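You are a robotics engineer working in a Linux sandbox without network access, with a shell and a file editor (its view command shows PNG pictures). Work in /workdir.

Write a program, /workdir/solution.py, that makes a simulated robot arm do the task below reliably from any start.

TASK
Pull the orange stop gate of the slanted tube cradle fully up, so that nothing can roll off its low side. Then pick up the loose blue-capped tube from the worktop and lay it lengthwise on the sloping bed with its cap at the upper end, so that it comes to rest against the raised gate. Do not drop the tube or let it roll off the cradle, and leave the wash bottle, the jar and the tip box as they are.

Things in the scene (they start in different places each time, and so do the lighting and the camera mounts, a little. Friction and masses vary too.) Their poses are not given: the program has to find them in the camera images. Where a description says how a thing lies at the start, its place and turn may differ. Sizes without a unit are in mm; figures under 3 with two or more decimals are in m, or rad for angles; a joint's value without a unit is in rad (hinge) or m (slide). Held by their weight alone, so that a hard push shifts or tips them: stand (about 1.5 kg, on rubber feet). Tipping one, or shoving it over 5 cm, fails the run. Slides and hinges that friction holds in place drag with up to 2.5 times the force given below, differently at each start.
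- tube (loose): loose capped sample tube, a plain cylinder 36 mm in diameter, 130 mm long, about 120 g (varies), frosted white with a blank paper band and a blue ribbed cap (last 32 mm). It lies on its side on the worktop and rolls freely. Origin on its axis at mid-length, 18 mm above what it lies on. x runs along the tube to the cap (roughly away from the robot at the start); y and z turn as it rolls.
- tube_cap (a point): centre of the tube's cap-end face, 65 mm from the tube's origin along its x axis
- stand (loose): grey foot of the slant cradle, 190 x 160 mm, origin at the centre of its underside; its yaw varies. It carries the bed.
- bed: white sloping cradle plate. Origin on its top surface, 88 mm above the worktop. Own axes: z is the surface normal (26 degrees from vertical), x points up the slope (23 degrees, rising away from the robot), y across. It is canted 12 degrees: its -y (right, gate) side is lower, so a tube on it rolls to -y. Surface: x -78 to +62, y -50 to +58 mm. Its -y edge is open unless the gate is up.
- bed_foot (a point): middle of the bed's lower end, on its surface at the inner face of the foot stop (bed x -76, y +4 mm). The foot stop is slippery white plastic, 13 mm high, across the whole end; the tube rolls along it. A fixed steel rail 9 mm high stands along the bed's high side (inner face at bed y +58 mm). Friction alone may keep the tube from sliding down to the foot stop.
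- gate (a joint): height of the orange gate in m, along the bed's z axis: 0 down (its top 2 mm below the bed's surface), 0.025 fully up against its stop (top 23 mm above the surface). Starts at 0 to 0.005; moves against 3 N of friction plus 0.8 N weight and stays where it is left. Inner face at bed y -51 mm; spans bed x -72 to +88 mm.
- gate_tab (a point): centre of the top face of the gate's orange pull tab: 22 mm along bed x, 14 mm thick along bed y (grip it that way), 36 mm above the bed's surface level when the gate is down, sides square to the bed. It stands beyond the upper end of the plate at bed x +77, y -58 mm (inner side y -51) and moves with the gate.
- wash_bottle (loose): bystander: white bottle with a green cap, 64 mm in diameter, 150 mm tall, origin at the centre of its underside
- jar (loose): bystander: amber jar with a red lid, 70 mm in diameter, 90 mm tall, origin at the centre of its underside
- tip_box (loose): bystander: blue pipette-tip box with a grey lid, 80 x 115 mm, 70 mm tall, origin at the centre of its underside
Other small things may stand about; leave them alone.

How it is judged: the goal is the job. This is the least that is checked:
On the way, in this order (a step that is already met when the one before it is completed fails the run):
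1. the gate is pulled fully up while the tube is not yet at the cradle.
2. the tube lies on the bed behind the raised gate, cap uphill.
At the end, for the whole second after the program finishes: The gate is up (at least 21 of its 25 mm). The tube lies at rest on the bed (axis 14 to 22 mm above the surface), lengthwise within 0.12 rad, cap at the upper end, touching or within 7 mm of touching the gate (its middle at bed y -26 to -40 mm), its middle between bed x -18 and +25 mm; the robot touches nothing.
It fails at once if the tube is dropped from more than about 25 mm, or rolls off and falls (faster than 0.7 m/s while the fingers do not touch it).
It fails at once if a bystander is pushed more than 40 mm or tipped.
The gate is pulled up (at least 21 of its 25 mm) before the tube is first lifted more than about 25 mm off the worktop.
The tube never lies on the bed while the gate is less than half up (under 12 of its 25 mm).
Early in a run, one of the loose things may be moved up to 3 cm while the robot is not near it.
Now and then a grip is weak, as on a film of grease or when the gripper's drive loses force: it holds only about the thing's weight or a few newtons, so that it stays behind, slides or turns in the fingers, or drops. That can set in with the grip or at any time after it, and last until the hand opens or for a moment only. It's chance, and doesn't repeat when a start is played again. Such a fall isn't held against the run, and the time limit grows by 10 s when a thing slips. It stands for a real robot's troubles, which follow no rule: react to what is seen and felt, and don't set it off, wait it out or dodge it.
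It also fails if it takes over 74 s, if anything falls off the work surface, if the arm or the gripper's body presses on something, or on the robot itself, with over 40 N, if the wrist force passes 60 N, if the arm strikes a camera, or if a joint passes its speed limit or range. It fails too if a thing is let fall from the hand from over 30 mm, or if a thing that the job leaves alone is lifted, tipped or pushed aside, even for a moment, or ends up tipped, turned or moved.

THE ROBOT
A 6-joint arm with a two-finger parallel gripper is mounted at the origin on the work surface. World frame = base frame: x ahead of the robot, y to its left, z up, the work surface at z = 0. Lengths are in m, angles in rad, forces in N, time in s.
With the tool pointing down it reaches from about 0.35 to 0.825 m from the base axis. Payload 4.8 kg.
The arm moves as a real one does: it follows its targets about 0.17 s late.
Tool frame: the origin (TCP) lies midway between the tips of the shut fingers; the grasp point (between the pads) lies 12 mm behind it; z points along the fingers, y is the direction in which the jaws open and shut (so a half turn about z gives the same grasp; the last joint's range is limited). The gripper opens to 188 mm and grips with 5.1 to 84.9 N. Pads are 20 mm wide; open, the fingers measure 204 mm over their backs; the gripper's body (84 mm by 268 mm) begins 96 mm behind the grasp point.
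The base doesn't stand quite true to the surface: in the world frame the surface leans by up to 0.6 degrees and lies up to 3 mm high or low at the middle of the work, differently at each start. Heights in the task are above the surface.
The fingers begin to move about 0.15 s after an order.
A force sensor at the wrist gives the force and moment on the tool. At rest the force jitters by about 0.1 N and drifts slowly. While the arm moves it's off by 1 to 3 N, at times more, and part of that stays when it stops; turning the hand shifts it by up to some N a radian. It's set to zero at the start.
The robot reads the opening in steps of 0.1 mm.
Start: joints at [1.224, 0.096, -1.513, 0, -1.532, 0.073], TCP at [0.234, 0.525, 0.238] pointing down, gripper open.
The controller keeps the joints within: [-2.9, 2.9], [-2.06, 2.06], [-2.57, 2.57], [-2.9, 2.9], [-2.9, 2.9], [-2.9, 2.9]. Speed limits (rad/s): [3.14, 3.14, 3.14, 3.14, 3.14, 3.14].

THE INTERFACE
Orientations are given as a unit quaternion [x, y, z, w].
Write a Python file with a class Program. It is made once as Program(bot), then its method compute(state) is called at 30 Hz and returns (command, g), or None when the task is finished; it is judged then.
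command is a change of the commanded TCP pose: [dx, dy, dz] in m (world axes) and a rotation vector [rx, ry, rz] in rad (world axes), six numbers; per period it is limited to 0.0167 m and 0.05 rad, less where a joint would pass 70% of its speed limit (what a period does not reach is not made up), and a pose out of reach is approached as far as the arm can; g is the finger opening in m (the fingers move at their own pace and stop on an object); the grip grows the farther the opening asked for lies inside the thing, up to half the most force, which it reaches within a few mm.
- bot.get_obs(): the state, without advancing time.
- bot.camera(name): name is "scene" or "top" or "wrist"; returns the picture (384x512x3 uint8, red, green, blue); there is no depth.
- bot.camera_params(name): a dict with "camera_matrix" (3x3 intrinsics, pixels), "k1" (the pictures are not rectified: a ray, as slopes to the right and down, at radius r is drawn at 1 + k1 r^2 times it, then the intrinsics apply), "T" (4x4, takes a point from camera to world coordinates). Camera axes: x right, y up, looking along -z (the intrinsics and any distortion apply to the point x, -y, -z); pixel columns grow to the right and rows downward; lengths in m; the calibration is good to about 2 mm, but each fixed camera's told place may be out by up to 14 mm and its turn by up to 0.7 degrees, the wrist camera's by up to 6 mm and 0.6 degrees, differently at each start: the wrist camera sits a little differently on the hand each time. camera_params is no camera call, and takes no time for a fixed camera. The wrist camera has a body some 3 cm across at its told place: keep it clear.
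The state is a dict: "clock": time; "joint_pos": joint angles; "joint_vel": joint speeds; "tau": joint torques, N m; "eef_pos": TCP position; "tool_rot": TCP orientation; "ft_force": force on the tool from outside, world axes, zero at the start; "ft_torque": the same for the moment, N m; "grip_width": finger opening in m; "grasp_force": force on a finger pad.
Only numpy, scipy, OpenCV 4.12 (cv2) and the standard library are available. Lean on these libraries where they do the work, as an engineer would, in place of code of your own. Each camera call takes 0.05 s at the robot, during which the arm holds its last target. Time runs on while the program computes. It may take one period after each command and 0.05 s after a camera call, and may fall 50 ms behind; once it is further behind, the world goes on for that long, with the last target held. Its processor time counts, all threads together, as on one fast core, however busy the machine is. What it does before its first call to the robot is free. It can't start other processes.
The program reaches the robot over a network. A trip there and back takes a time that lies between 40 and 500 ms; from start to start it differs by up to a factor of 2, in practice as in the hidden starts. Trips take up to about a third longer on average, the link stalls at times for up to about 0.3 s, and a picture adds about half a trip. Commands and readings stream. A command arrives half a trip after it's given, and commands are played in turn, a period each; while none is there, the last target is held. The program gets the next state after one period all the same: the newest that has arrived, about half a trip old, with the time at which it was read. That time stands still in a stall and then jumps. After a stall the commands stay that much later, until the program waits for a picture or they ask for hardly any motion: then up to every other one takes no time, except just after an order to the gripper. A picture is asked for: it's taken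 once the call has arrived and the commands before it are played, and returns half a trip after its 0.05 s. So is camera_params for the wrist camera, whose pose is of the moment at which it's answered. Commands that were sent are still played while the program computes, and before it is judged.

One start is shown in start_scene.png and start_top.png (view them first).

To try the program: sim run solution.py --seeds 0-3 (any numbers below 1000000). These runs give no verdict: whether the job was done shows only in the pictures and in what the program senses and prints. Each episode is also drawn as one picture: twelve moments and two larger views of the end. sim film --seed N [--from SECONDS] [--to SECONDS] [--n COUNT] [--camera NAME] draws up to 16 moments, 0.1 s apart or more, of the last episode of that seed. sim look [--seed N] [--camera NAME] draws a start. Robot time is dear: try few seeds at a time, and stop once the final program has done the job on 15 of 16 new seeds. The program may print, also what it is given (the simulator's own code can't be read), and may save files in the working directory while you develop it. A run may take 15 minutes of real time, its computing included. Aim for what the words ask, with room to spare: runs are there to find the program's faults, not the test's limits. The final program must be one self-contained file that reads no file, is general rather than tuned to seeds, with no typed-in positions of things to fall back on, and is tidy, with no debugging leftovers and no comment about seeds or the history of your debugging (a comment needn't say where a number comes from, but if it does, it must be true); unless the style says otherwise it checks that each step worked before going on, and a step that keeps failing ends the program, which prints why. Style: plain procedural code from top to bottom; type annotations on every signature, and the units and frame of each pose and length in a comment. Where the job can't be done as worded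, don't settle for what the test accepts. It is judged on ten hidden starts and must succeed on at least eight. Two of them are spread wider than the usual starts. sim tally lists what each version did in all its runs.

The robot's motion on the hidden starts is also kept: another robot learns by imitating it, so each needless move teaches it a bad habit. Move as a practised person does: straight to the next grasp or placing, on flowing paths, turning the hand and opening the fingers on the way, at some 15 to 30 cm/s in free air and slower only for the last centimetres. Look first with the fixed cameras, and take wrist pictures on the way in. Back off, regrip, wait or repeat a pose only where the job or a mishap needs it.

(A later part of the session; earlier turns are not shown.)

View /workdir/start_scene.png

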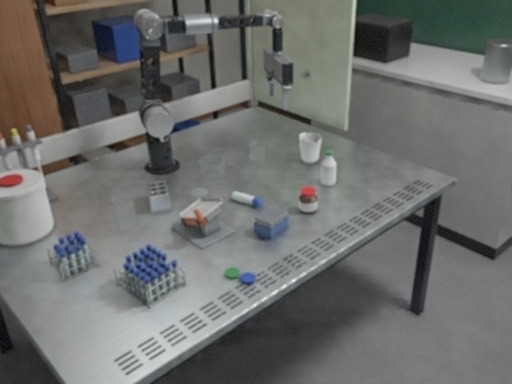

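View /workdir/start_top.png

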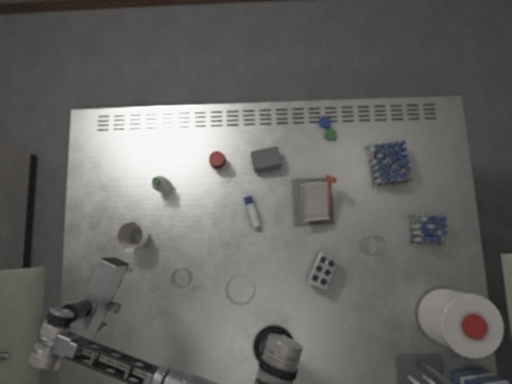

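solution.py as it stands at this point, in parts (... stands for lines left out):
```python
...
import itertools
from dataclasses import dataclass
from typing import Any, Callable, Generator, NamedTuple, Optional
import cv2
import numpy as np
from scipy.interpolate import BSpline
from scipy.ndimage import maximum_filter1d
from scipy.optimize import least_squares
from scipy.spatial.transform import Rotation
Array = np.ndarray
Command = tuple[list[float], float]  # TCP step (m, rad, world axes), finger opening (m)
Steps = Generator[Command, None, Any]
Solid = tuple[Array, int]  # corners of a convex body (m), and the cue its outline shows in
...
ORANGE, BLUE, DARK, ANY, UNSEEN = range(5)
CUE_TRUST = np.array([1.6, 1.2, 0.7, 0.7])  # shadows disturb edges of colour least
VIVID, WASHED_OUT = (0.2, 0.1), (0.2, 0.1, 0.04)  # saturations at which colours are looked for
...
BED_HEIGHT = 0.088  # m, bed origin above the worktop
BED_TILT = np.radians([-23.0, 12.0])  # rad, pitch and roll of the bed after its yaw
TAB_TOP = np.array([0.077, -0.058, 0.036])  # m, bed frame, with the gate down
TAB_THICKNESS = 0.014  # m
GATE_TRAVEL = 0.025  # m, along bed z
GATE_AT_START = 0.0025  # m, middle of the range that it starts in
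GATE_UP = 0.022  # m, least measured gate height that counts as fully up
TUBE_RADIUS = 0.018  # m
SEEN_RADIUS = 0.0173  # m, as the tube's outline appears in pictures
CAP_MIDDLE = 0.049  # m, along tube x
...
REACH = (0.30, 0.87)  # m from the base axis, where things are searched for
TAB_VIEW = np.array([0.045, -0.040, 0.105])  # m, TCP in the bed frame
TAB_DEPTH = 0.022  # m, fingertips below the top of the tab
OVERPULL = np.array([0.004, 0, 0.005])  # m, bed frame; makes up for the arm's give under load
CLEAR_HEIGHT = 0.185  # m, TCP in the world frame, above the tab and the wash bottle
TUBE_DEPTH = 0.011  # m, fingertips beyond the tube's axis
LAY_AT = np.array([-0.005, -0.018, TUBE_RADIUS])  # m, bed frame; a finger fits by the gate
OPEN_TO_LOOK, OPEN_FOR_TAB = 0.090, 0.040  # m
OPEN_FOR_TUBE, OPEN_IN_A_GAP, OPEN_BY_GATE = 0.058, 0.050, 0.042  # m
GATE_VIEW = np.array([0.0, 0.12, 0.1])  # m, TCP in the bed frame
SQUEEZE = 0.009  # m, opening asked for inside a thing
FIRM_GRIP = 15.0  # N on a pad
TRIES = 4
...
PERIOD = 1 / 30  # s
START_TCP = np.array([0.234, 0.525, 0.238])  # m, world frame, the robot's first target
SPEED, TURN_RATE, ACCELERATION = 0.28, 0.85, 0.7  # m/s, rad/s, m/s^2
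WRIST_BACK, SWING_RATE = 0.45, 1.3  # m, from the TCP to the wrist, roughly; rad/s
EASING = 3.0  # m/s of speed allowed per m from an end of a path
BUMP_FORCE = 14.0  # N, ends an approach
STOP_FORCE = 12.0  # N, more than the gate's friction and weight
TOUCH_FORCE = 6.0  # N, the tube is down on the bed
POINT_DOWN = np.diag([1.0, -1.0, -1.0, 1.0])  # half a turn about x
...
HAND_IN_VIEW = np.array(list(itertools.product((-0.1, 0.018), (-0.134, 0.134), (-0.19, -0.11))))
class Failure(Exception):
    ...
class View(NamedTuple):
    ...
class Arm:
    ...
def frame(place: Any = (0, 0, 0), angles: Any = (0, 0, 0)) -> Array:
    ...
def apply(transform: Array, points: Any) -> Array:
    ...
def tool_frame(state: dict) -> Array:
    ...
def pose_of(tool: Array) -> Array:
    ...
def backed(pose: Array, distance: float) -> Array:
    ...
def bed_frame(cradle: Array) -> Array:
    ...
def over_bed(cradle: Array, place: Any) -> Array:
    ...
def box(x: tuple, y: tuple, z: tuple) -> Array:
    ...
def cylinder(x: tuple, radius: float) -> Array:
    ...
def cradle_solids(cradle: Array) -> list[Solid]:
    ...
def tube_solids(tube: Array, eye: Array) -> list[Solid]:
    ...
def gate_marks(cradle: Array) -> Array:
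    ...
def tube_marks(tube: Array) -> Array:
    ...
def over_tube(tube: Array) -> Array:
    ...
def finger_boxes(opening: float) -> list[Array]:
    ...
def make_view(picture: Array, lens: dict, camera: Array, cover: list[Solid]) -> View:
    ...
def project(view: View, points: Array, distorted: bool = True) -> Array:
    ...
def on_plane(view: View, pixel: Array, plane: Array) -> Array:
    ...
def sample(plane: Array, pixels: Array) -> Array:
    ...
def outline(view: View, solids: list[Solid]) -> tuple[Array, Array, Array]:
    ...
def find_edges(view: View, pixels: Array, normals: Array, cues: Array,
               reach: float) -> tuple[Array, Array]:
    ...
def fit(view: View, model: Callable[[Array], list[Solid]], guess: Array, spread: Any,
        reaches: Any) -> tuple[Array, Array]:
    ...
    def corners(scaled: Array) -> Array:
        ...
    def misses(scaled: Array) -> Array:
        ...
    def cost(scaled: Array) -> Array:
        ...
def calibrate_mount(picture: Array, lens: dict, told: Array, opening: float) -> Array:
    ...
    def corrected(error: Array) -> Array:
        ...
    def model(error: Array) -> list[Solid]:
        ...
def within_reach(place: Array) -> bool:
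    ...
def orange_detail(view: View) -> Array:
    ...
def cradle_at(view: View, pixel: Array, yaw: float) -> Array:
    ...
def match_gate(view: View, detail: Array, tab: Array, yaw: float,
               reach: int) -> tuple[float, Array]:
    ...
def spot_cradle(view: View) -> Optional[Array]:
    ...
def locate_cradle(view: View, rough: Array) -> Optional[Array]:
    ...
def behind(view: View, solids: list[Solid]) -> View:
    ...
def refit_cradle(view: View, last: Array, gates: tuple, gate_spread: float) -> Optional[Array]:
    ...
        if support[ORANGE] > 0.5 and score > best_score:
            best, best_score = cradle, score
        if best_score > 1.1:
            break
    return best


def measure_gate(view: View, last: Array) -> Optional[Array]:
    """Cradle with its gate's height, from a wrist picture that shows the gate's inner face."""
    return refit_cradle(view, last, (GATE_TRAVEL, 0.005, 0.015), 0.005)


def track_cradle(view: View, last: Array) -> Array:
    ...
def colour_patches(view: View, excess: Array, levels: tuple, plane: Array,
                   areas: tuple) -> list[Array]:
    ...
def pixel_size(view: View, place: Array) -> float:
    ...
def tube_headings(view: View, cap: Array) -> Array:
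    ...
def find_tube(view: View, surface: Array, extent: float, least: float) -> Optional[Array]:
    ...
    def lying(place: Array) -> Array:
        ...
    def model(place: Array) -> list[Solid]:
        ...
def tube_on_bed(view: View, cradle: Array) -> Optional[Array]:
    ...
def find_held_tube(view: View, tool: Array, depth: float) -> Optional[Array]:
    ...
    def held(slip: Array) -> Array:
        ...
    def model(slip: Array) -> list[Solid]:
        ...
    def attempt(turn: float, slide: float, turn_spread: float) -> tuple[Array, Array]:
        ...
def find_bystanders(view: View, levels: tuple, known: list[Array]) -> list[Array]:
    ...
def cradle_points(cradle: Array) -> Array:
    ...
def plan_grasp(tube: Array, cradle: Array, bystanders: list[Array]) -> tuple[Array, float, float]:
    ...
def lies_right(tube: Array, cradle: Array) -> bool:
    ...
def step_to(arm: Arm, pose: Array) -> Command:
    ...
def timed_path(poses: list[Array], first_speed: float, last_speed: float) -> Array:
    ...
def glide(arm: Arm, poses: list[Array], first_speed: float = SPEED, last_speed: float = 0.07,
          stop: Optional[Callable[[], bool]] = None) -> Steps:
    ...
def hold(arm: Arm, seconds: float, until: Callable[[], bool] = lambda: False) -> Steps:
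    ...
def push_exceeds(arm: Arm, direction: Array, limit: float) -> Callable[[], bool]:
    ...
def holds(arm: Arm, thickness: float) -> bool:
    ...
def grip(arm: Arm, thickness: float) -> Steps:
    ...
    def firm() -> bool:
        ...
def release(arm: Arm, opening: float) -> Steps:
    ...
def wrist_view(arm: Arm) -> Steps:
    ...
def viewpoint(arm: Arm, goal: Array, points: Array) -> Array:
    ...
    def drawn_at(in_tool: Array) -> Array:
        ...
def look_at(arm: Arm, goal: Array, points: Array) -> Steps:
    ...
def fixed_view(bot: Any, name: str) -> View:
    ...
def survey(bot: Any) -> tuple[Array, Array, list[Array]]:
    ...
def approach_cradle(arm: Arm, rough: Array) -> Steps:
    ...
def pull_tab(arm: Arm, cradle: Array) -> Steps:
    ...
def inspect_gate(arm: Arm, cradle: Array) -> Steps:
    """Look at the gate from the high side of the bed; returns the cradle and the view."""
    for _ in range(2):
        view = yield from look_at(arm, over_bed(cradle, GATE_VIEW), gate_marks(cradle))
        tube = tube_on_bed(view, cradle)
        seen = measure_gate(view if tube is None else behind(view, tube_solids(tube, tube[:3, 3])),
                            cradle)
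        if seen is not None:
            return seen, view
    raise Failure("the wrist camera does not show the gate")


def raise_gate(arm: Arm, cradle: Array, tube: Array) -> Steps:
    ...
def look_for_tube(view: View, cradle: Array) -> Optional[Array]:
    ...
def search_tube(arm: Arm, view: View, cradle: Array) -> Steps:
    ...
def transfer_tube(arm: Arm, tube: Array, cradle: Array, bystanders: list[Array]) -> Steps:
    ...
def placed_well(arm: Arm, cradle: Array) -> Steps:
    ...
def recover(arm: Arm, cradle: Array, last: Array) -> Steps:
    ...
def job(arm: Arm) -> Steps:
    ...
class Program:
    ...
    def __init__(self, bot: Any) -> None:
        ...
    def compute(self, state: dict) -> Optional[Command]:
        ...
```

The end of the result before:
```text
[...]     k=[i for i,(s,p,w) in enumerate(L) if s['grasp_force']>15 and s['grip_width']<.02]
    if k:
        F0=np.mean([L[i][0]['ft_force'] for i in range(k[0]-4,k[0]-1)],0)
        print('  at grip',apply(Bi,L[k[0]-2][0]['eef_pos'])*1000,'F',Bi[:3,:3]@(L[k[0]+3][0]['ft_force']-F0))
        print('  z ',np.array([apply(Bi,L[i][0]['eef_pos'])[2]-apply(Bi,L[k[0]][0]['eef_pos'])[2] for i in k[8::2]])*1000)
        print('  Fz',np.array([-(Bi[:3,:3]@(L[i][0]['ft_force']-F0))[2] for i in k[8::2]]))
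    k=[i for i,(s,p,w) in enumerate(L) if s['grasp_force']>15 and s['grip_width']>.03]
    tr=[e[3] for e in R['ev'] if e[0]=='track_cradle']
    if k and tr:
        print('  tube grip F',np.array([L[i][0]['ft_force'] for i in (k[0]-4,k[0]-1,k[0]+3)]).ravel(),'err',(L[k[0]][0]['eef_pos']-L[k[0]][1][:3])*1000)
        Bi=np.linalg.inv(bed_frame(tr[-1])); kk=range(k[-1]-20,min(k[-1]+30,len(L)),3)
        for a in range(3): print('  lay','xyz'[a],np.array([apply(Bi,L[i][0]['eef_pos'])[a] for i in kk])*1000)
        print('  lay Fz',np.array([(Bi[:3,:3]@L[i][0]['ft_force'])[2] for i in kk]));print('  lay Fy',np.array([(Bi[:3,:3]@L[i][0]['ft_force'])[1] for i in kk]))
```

```bash
cd /workdir && export OMP_NUM_THREADS=1; python3 dev/show.py data/run_223854979.pkl; cp /tmp/z.png /tmp/a.png; python3 dev/replay.py | grep -E "final|FINAL"
```

View /tmp/a.png

```text
  final  [-5.4  0.5 88.2  1.1 25.0] n1 [100   0  73  76] 0.05s  tube [-10.5 -32.7  18.9  -0.6] n1 [  0 100   0  92] 0.05s
  final  [-3.3  0.6 88.0  0.0 25.0] n1 [96  0 42 49] 0.05s  tube [-10.6 -32.6  18.0  -0.9] n1 [  0 100   0  98] 0.05s
  final  [-3.2  1.2 87.6  0.6 25.0] n1 [99  0 68 97] 0.05s  tube [-11.4 -32.4  17.3  -0.8] n1 [  0 100   0  98] 0.05s
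  final  [-3.7  0.6 84.1  0.3 25.0] n1 [93  0 34 84] 0.06s  tube [-11.2 -32.7  17.4  -0.5] n1 [  0 100   0 100] 0.05s
  final  [-1.4 -1.1 86.8  0.1 25.0] n1 [ 98   0  33 100] 0.04s  tube [-10.6 -32.9  18.0  -0.7] n1 [  0 100   0  87] 0.03s
  final  [-3.9  1.8 85.8  0.6 25.0] n1 [ 92   0  34 100] 0.04s  tube [ -9.3 -33.2  18.1  -0.5] n1 [ 0 99  0 89] 0.04s
  final  [-4.1  0.6 83.6  0.1 25.0] n1 [95  0 78 75] 0.04s  tube [-11.1 -32.7  18.1  -0.6] n1 [  0 100   0  94] 0.03s
  final  [-3.8 -0.4 88.2  0.5 25.0] n1 [98  0 15 97] 0.05s  tube [-10.7 -32.3  16.9  -1.3] n1 [  0 100   0  98] 0.05s
  final  [-3.4 -2.1 86.3  0.4 25.0] n1 [94  0 47 64] 0.04s  tube [-11.3 -32.6  17.8  -0.6] n1 [  0 100   0  94] 0.04s
  final  [-9.8  0.3 88.4  1.0 25.0] n1 [ 96   0  18 100] 0.05s  tube [-10.3 -32.9  18.2  -0.8] n1 [  0 100   0 100] 0.04s
  final  [-8.4  0.2 88.5  1.6 25.0] n1 [95  0 31 36] 0.04s  tube [ -9.4 -32.7  18.5  -1.3] n1 [ 0 99  0 89] 0.04s
  final  [ 0.4 -1.1 83.7  0.2 25.0] n1 [94  0 85 80] 0.04s  tube [-10.9 -32.5  18.5  -0.7] n1 [  0 100   0  94] 0.03s
  final  [ 1.0 -1.2 87.4  0.8 25.0] n1 [98  0 38 81] 0.05s  tube [-11.1 -32.6  18.0  -0.7] n6 [  0 100   0  55] 0.17s
  final  [ 0.7 -0.6 84.8  0.7 25.0] n1 [96  0 24 91] 0.05s  tube [ -9.9 -32.9  18.0  -0.8] n1 [ 0 99  0 79] 0.05s
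  final  [-0.4 -1.9 85.5  0.6 25.0] n1 [93  0 23 56] 0.04s  tube [-11.1 -32.4  17.4  -0.8] n1 [  0 100   0  98] 0.04s
```

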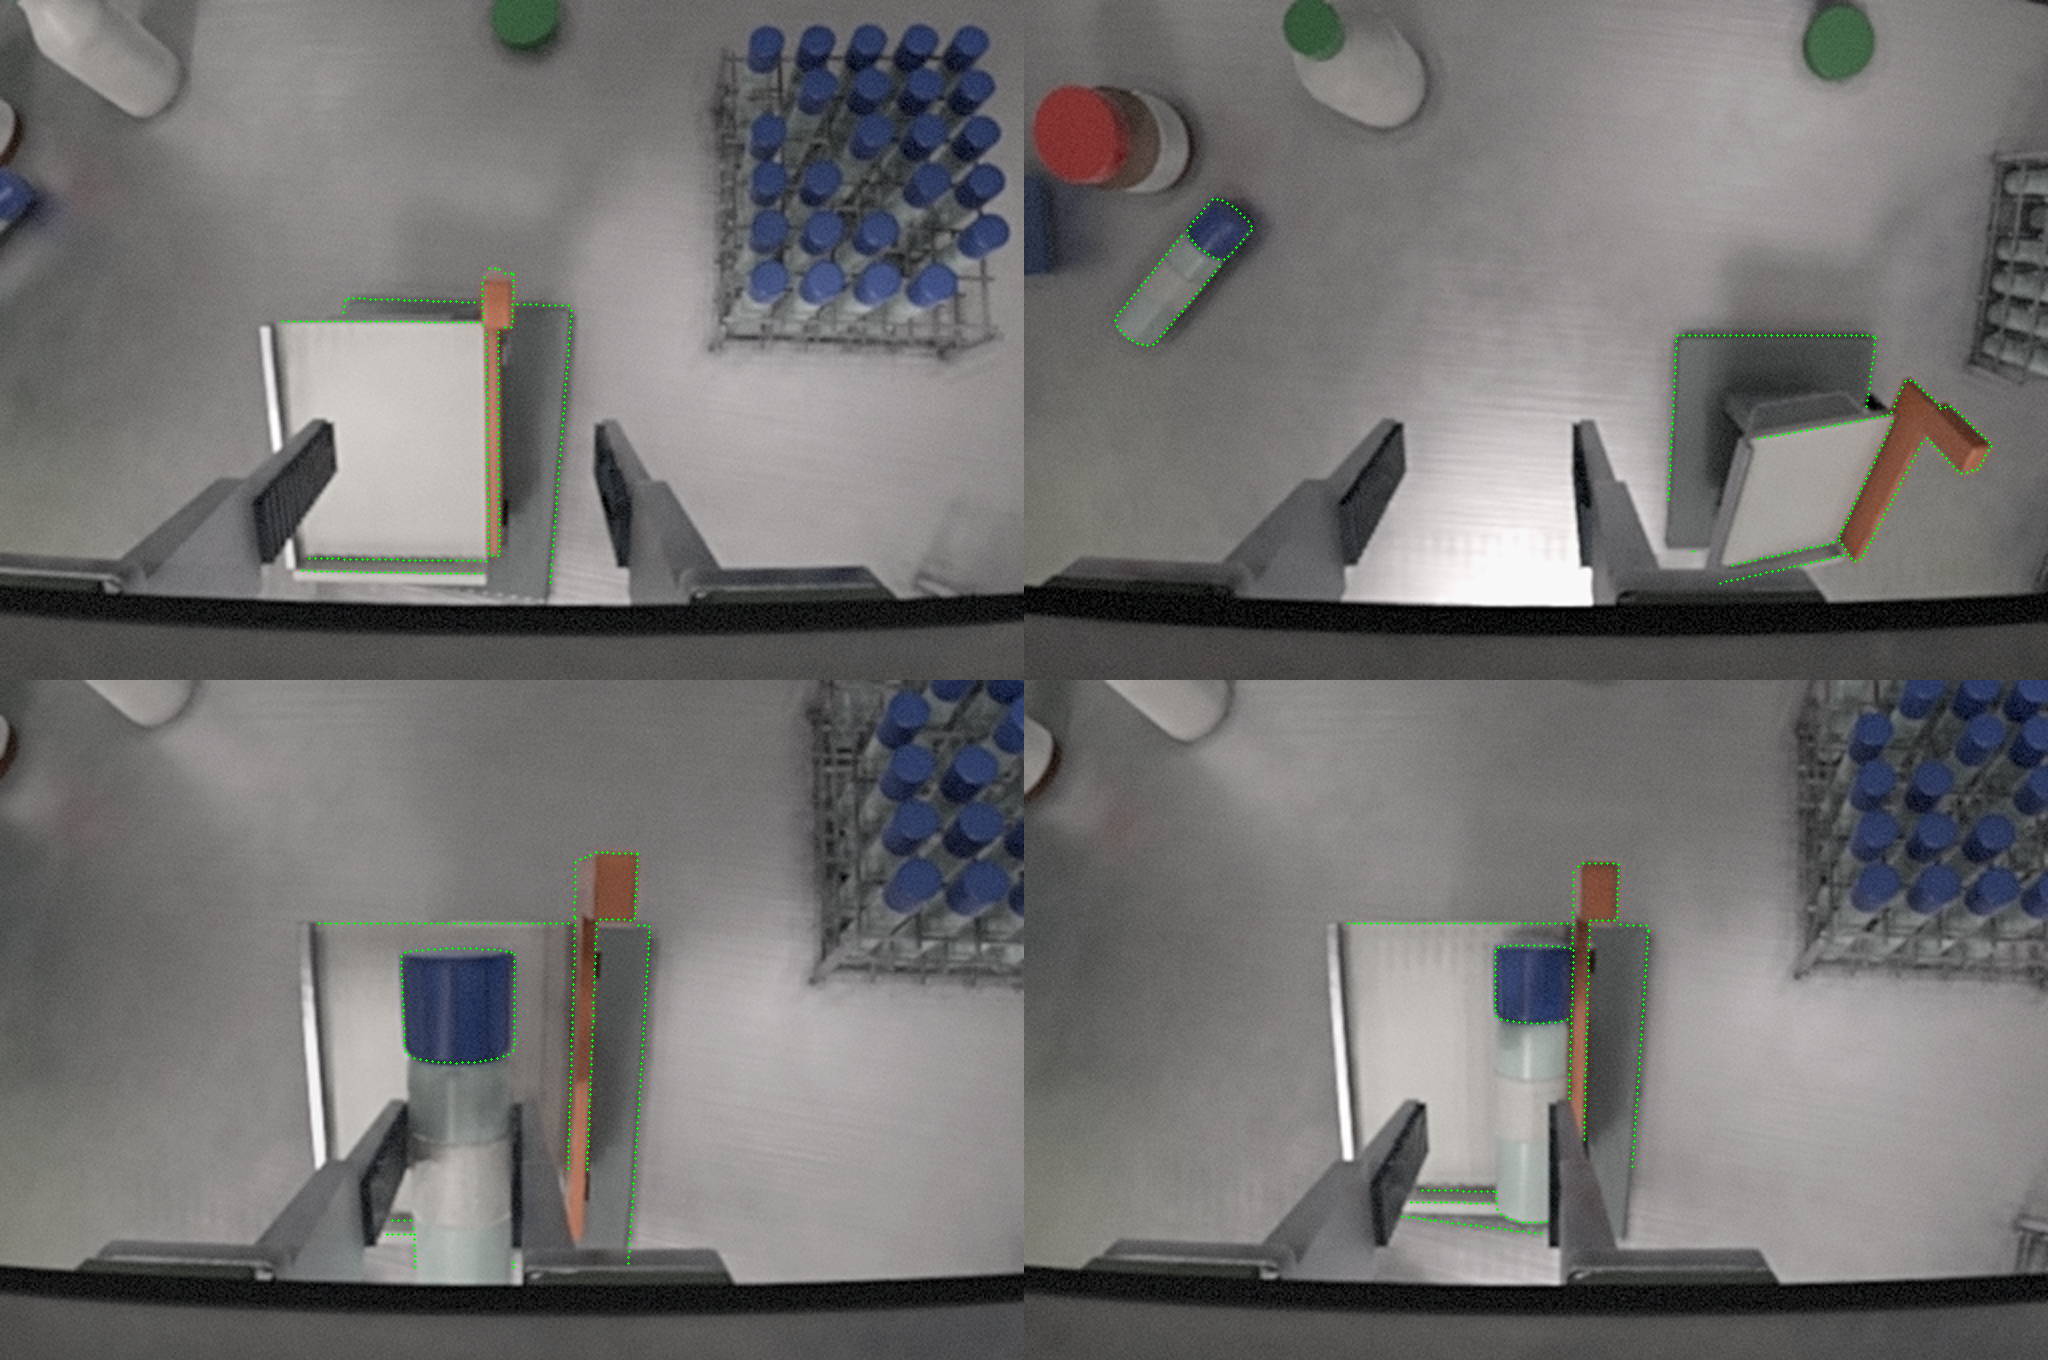

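```bash
cd /workdir && python3 - <<'E'
s=open('solution.py').read().split('\n')
for i in (477,866): print(s[i])
E
cat > dev/faults.py <<'E'
"""Dev only: loosens the fingers behind the program's back to exercise its recovery."""
import sys; sys.path.insert(0,'/workdir'); sys.path.insert(0,'/workdir/dev')
import numpy as np, rec, solution as S
def make(modes):
    class Program(rec.Program):
        def __init__(s,bot):
            super().__init__(bot); s.todo=list(modes); s.on=None; s.n=0; s.z0=None
        def compute(s,st):
            st=dict(st); arm=s.p.arm
            if s.on=='tab' and arm.opening<.01: st['grip_width']=.014; st['grasp_force']=40.
            r=super().compute(st)
            if r is None: return r
            c,g=r; tab=g<.01; tube=.02<g<.03; firm=st['grasp_force']>15
            if not(tab or tube): s.on=None; s.z0=None
            elif firm and s.z0 is None: s.z0=arm.pose.copy()
            if s.on is None and s.z0 is not None and s.todo:
                m=s.todo[0]; d=arm.pose-s.z0
                near=[e[3] for e in rec.REC['ev'] if e[0]=='measure_gate' and e[3] is not None]
                dist=np.linalg.norm(arm.pose[:2]-near[-1][:2]) if near else 9
                go={'tab':tab and d[2]>.002,'left':tube and d[2]>=0,'drop':tube and d[2]>.09,
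                    'bed':tube and dist<.035,'mid':tube and d[2]>.1 and dist<.17,'turn':tube and d[2]>.06}[m]
                if go: s.on=s.todo.pop(0); s.n=0; print('>>> injected',m,'at',round(st['clock'],2))
            if s.on:
                s.n+=1
                if s.on=='tab': g=.017
                elif s.on=='turn': g=.0362 if s.n<4 else g
                elif s.n<(22 if s.on=='left' else 12): g=.039
            return c,g
    return Program
E
for m in tab_left drop mid bed; do echo "import sys; sys.path.insert(0,'/workdir/dev')
import faults
Program=faults.make('$m'.split('_'))" > dev/f_$m.py; done
sim run dev/f_tab_left.py --seeds 7 | cut -c1-170; sim run dev/f_mid.py --seeds 8 | cut -c1-170
```

```text
    """Likeliest headings (rad, in the frame `cap` at the cap's middle) of a plain body behind it."""
                tube = frame(cradle[:3] * (1, 1, 0), (cradle[3], 0, 0)) @ frame((0, sides.pop(0), 0))
seed 7: ran (31.79 s, 0.74 s of it while the program computed)
  peaks (forces smoothed over 0.04 s; joint_speed as a share of its limit): {'wrist_N': 12.35, 'joint_speed': 0.24}
  printed:
     0.00 spot_cradle [ 0.5887 -0.1241  0.0881 -0.1641  0.0025] sup [array([0.44, 0.  , 0.84, 0.5 ])] 0.05s
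     0.00 find_tube [0.5422 0.2048 0.018  0.7421 0.     0.    ] sup [array([0.  , 0.48, 0.  , 0.73]), array([0.  , 0.64, 0.  , 0.34]), array([0.  , 0.88, 0.  , 0.65])] 0.
     0.00 calibrate_mount [ 0.0846  0.021  -0.1992  1.5743  0.0019  2.8784] sup [array([0.  , 0.  , 0.93, 0.  ])] 0.03s
     4.16 locate_cradle [ 0.6093 -0.114   0.0858 -0.1767  0.0025] sup [array([0.95, 0.  , 0.38, 0.79])] 0.06s
    >>> injected tab at 6.21
     9.64 measure_gate [ 0.6122 -0.1119  0.0866 -0.1772  0.004 ] sup [array([0.4 , 0.  , 0.65, 0.93]), array([0.42, 0.  , 0.67, 0.96]), array([0.99, 0.  , 0.52, 0.63])] 0
    The gate is 4 mm up.
    16.43 measure_gate [ 0.6138 -0.1096  0.0885 -0.1636  0.0241] sup [array([0.99, 0.  , 0.23, 0.14]), array([0.99, 0.  , 0.18, 0.11]), array([0.99, 0.  , 0.23, 0.11])] 0
    The gate is 24 mm up.
    16.43 find_tube [0.5364 0.21   0.0181 0.7058 0.     0.    ] sup [array([0.  , 1.  , 0.  , 0.91])] 0.04s
    16.43 plan_grasp (array([0.5364, 0.21  , 0.0071, 0.7058, 0.    , 0.    ]), 0.058, 0.011) sup [] 0.01s
    >>> injected left at 19.35
    The tube slipped out.
    21.74 find_tube [0.5378 0.2111 0.0182 0.7063 0.     0.    ] sup [array([0., 1., 0., 1.])] 0.04s
    22.17 find_tube [0.5381 0.2109 0.0183 0.7057 0.     0.    ] sup [array([0.  , 1.  , 0.  , 0.99])] 0.04s
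       tube in bed [-0.1442  0.2942 -0.078   0.8633  0.4175  0.1735]
    22.17 lies_right False sup [] 0.00s
    22.17 plan_grasp (array([0.5381, 0.2109, 0.0073, 0.7057, 0.    , 0.    ]), 0.058, 0.011) sup [] 0.01s
    27.27 find_held_tube [-0.0001  0.     -0.01    0.     -0.0002  3.1416] sup [array([0.  , 1.  , 0.  , 0.79])] 0.04s
    27.27 track_cradle [ 0.6112 -0.1096  0.0886 -0.1586  0.025 ] sup [array([1.  , 0.  , 0.18, 0.51])] 0.06s
    30.21 find_tube [ 0.592  -0.1434  0.0941 -0.1696 -0.3992  0.2137] sup [array([0.  , 1.  , 0.  , 0.83])] 0.03s
    30.21 track_cradle [ 0.6109 -0.1101  0.0885 -0.1555  0.025 ] sup [array([0.95, 0.  , 0.25, 1.  ])] 0.04s
       tube in bed [-0.0102 -0.0329  0.0177 -0.0132 -0.0006 -0.0012]
    30.21 lies_right True sup [] 0.00s
    The tube lies against the raised gate.
    /workdir/data/run_223940219.pkl
seed 7 drawn, picture: /workdir/pics/film_19_7.png
1 run
seed 8: ran (26.44 s, 0.46 s of it while the program computed)
  peaks (forces smoothed over 0.04 s; joint_speed as a share of its limit): {'wrist_N': 13.64, 'joint_speed': 0.45}
  printed:
     0.00 spot_cradle [ 0.5945 -0.1909  0.0881  0.2161  0.0025] sup [array([0.63, 0.  , 0.7 , 0.88])] 0.05s
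     0.00 find_tube [ 0.4739  0.1892  0.018  -0.468   0.      0.    ] sup [array([0.  , 0.87, 0.  , 0.73])] 0.04s
     0.00 calibrate_mount [ 0.0859  0.0213 -0.199   1.5652 -0.002   2.8768] sup [array([0.  , 0.  , 0.96, 0.  ])] 0.02s
     4.29 locate_cradle [ 0.5952 -0.1777  0.0863  0.2177  0.0025] sup [array([0.93, 0.  , 0.89, 0.97])] 0.06s
     9.54 measure_gate [ 0.5976 -0.1825  0.0859  0.2247  0.0239] sup [array([0.98, 0.  , 0.82, 1.  ])] 0.06s
    The gate is 24 mm up.
     9.54 find_tube [ 0.4876  0.2013  0.0163 -0.5034  0.      0.    ] sup [array([0.  , 0.92, 0.  , 0.93])] 0.04s
     9.54 plan_grasp (array([ 0.4876,  0.2013,  0.0053, -0.5034,  0.    ,  0.    ]), 0.058, 0.011) sup [] 0.00s
    >>> injected mid at 14.39
    The tube slipped out.
    16.93 measure_gate [ 0.5963 -0.1826  0.0854  0.2252  0.0239] sup [array([0.96, 0.  , 0.81, 0.97])] 0.06s
    16.93 find_tube [ 0.5496 -0.0924  0.0168  0.186   0.      0.    ] sup [array([0.  , 0.97, 0.  , 0.81])] 0.05s
    17.43 find_tube [ 0.5504 -0.0912  0.0167  0.189   0.      0.    ] sup [array([0.  , 0.97, 0.  , 0.8 ])] 0.05s
       tube in bed [-0.0493  0.086  -0.0732 -0.126   0.3838 -0.2413]
    17.43 lies_right False sup [] 0.00s
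    17.43 plan_grasp (array([ 0.5508, -0.0932,  0.0108,  0.189 ,  0.    , -0.34  ]), 0.05, 0.006239999999999999) sup [] 0.02s
    22.03 find_held_tube [-0.      0.     -0.0063  0.      0.0001  3.1416] sup [array([0.  , 0.96, 0.  , 0.87])] 0.03s
    22.03 track_cradle [ 0.5975 -0.1807  0.0854  0.2298  0.025 ] sup [array([1.  , 0.  , 0.83, 0.8 ])] 0.04s
    24.88 find_tube [ 0.5905 -0.2179  0.0905  0.2085 -0.3972  0.2177] sup [array([0.  , 1.  , 0.  , 0.71])] 0.04s
    24.88 track_cradle [ 0.5966 -0.1806  0.0855  0.2351  0.025 ] sup [array([0.95, 0.  , 0.62, 0.59])] 0.05s
       tube in bed [-0.0115 -0.032   0.0174 -0.0249 -0.0011 -0.0021]
    24.88 lies_right True sup [] 0.00s
    The tube lies against the raised gate.
    /workdir/data/run_223976734.pkl
seed 8 drawn, picture: /workdir/pics/film_20_8.png
1 run
```

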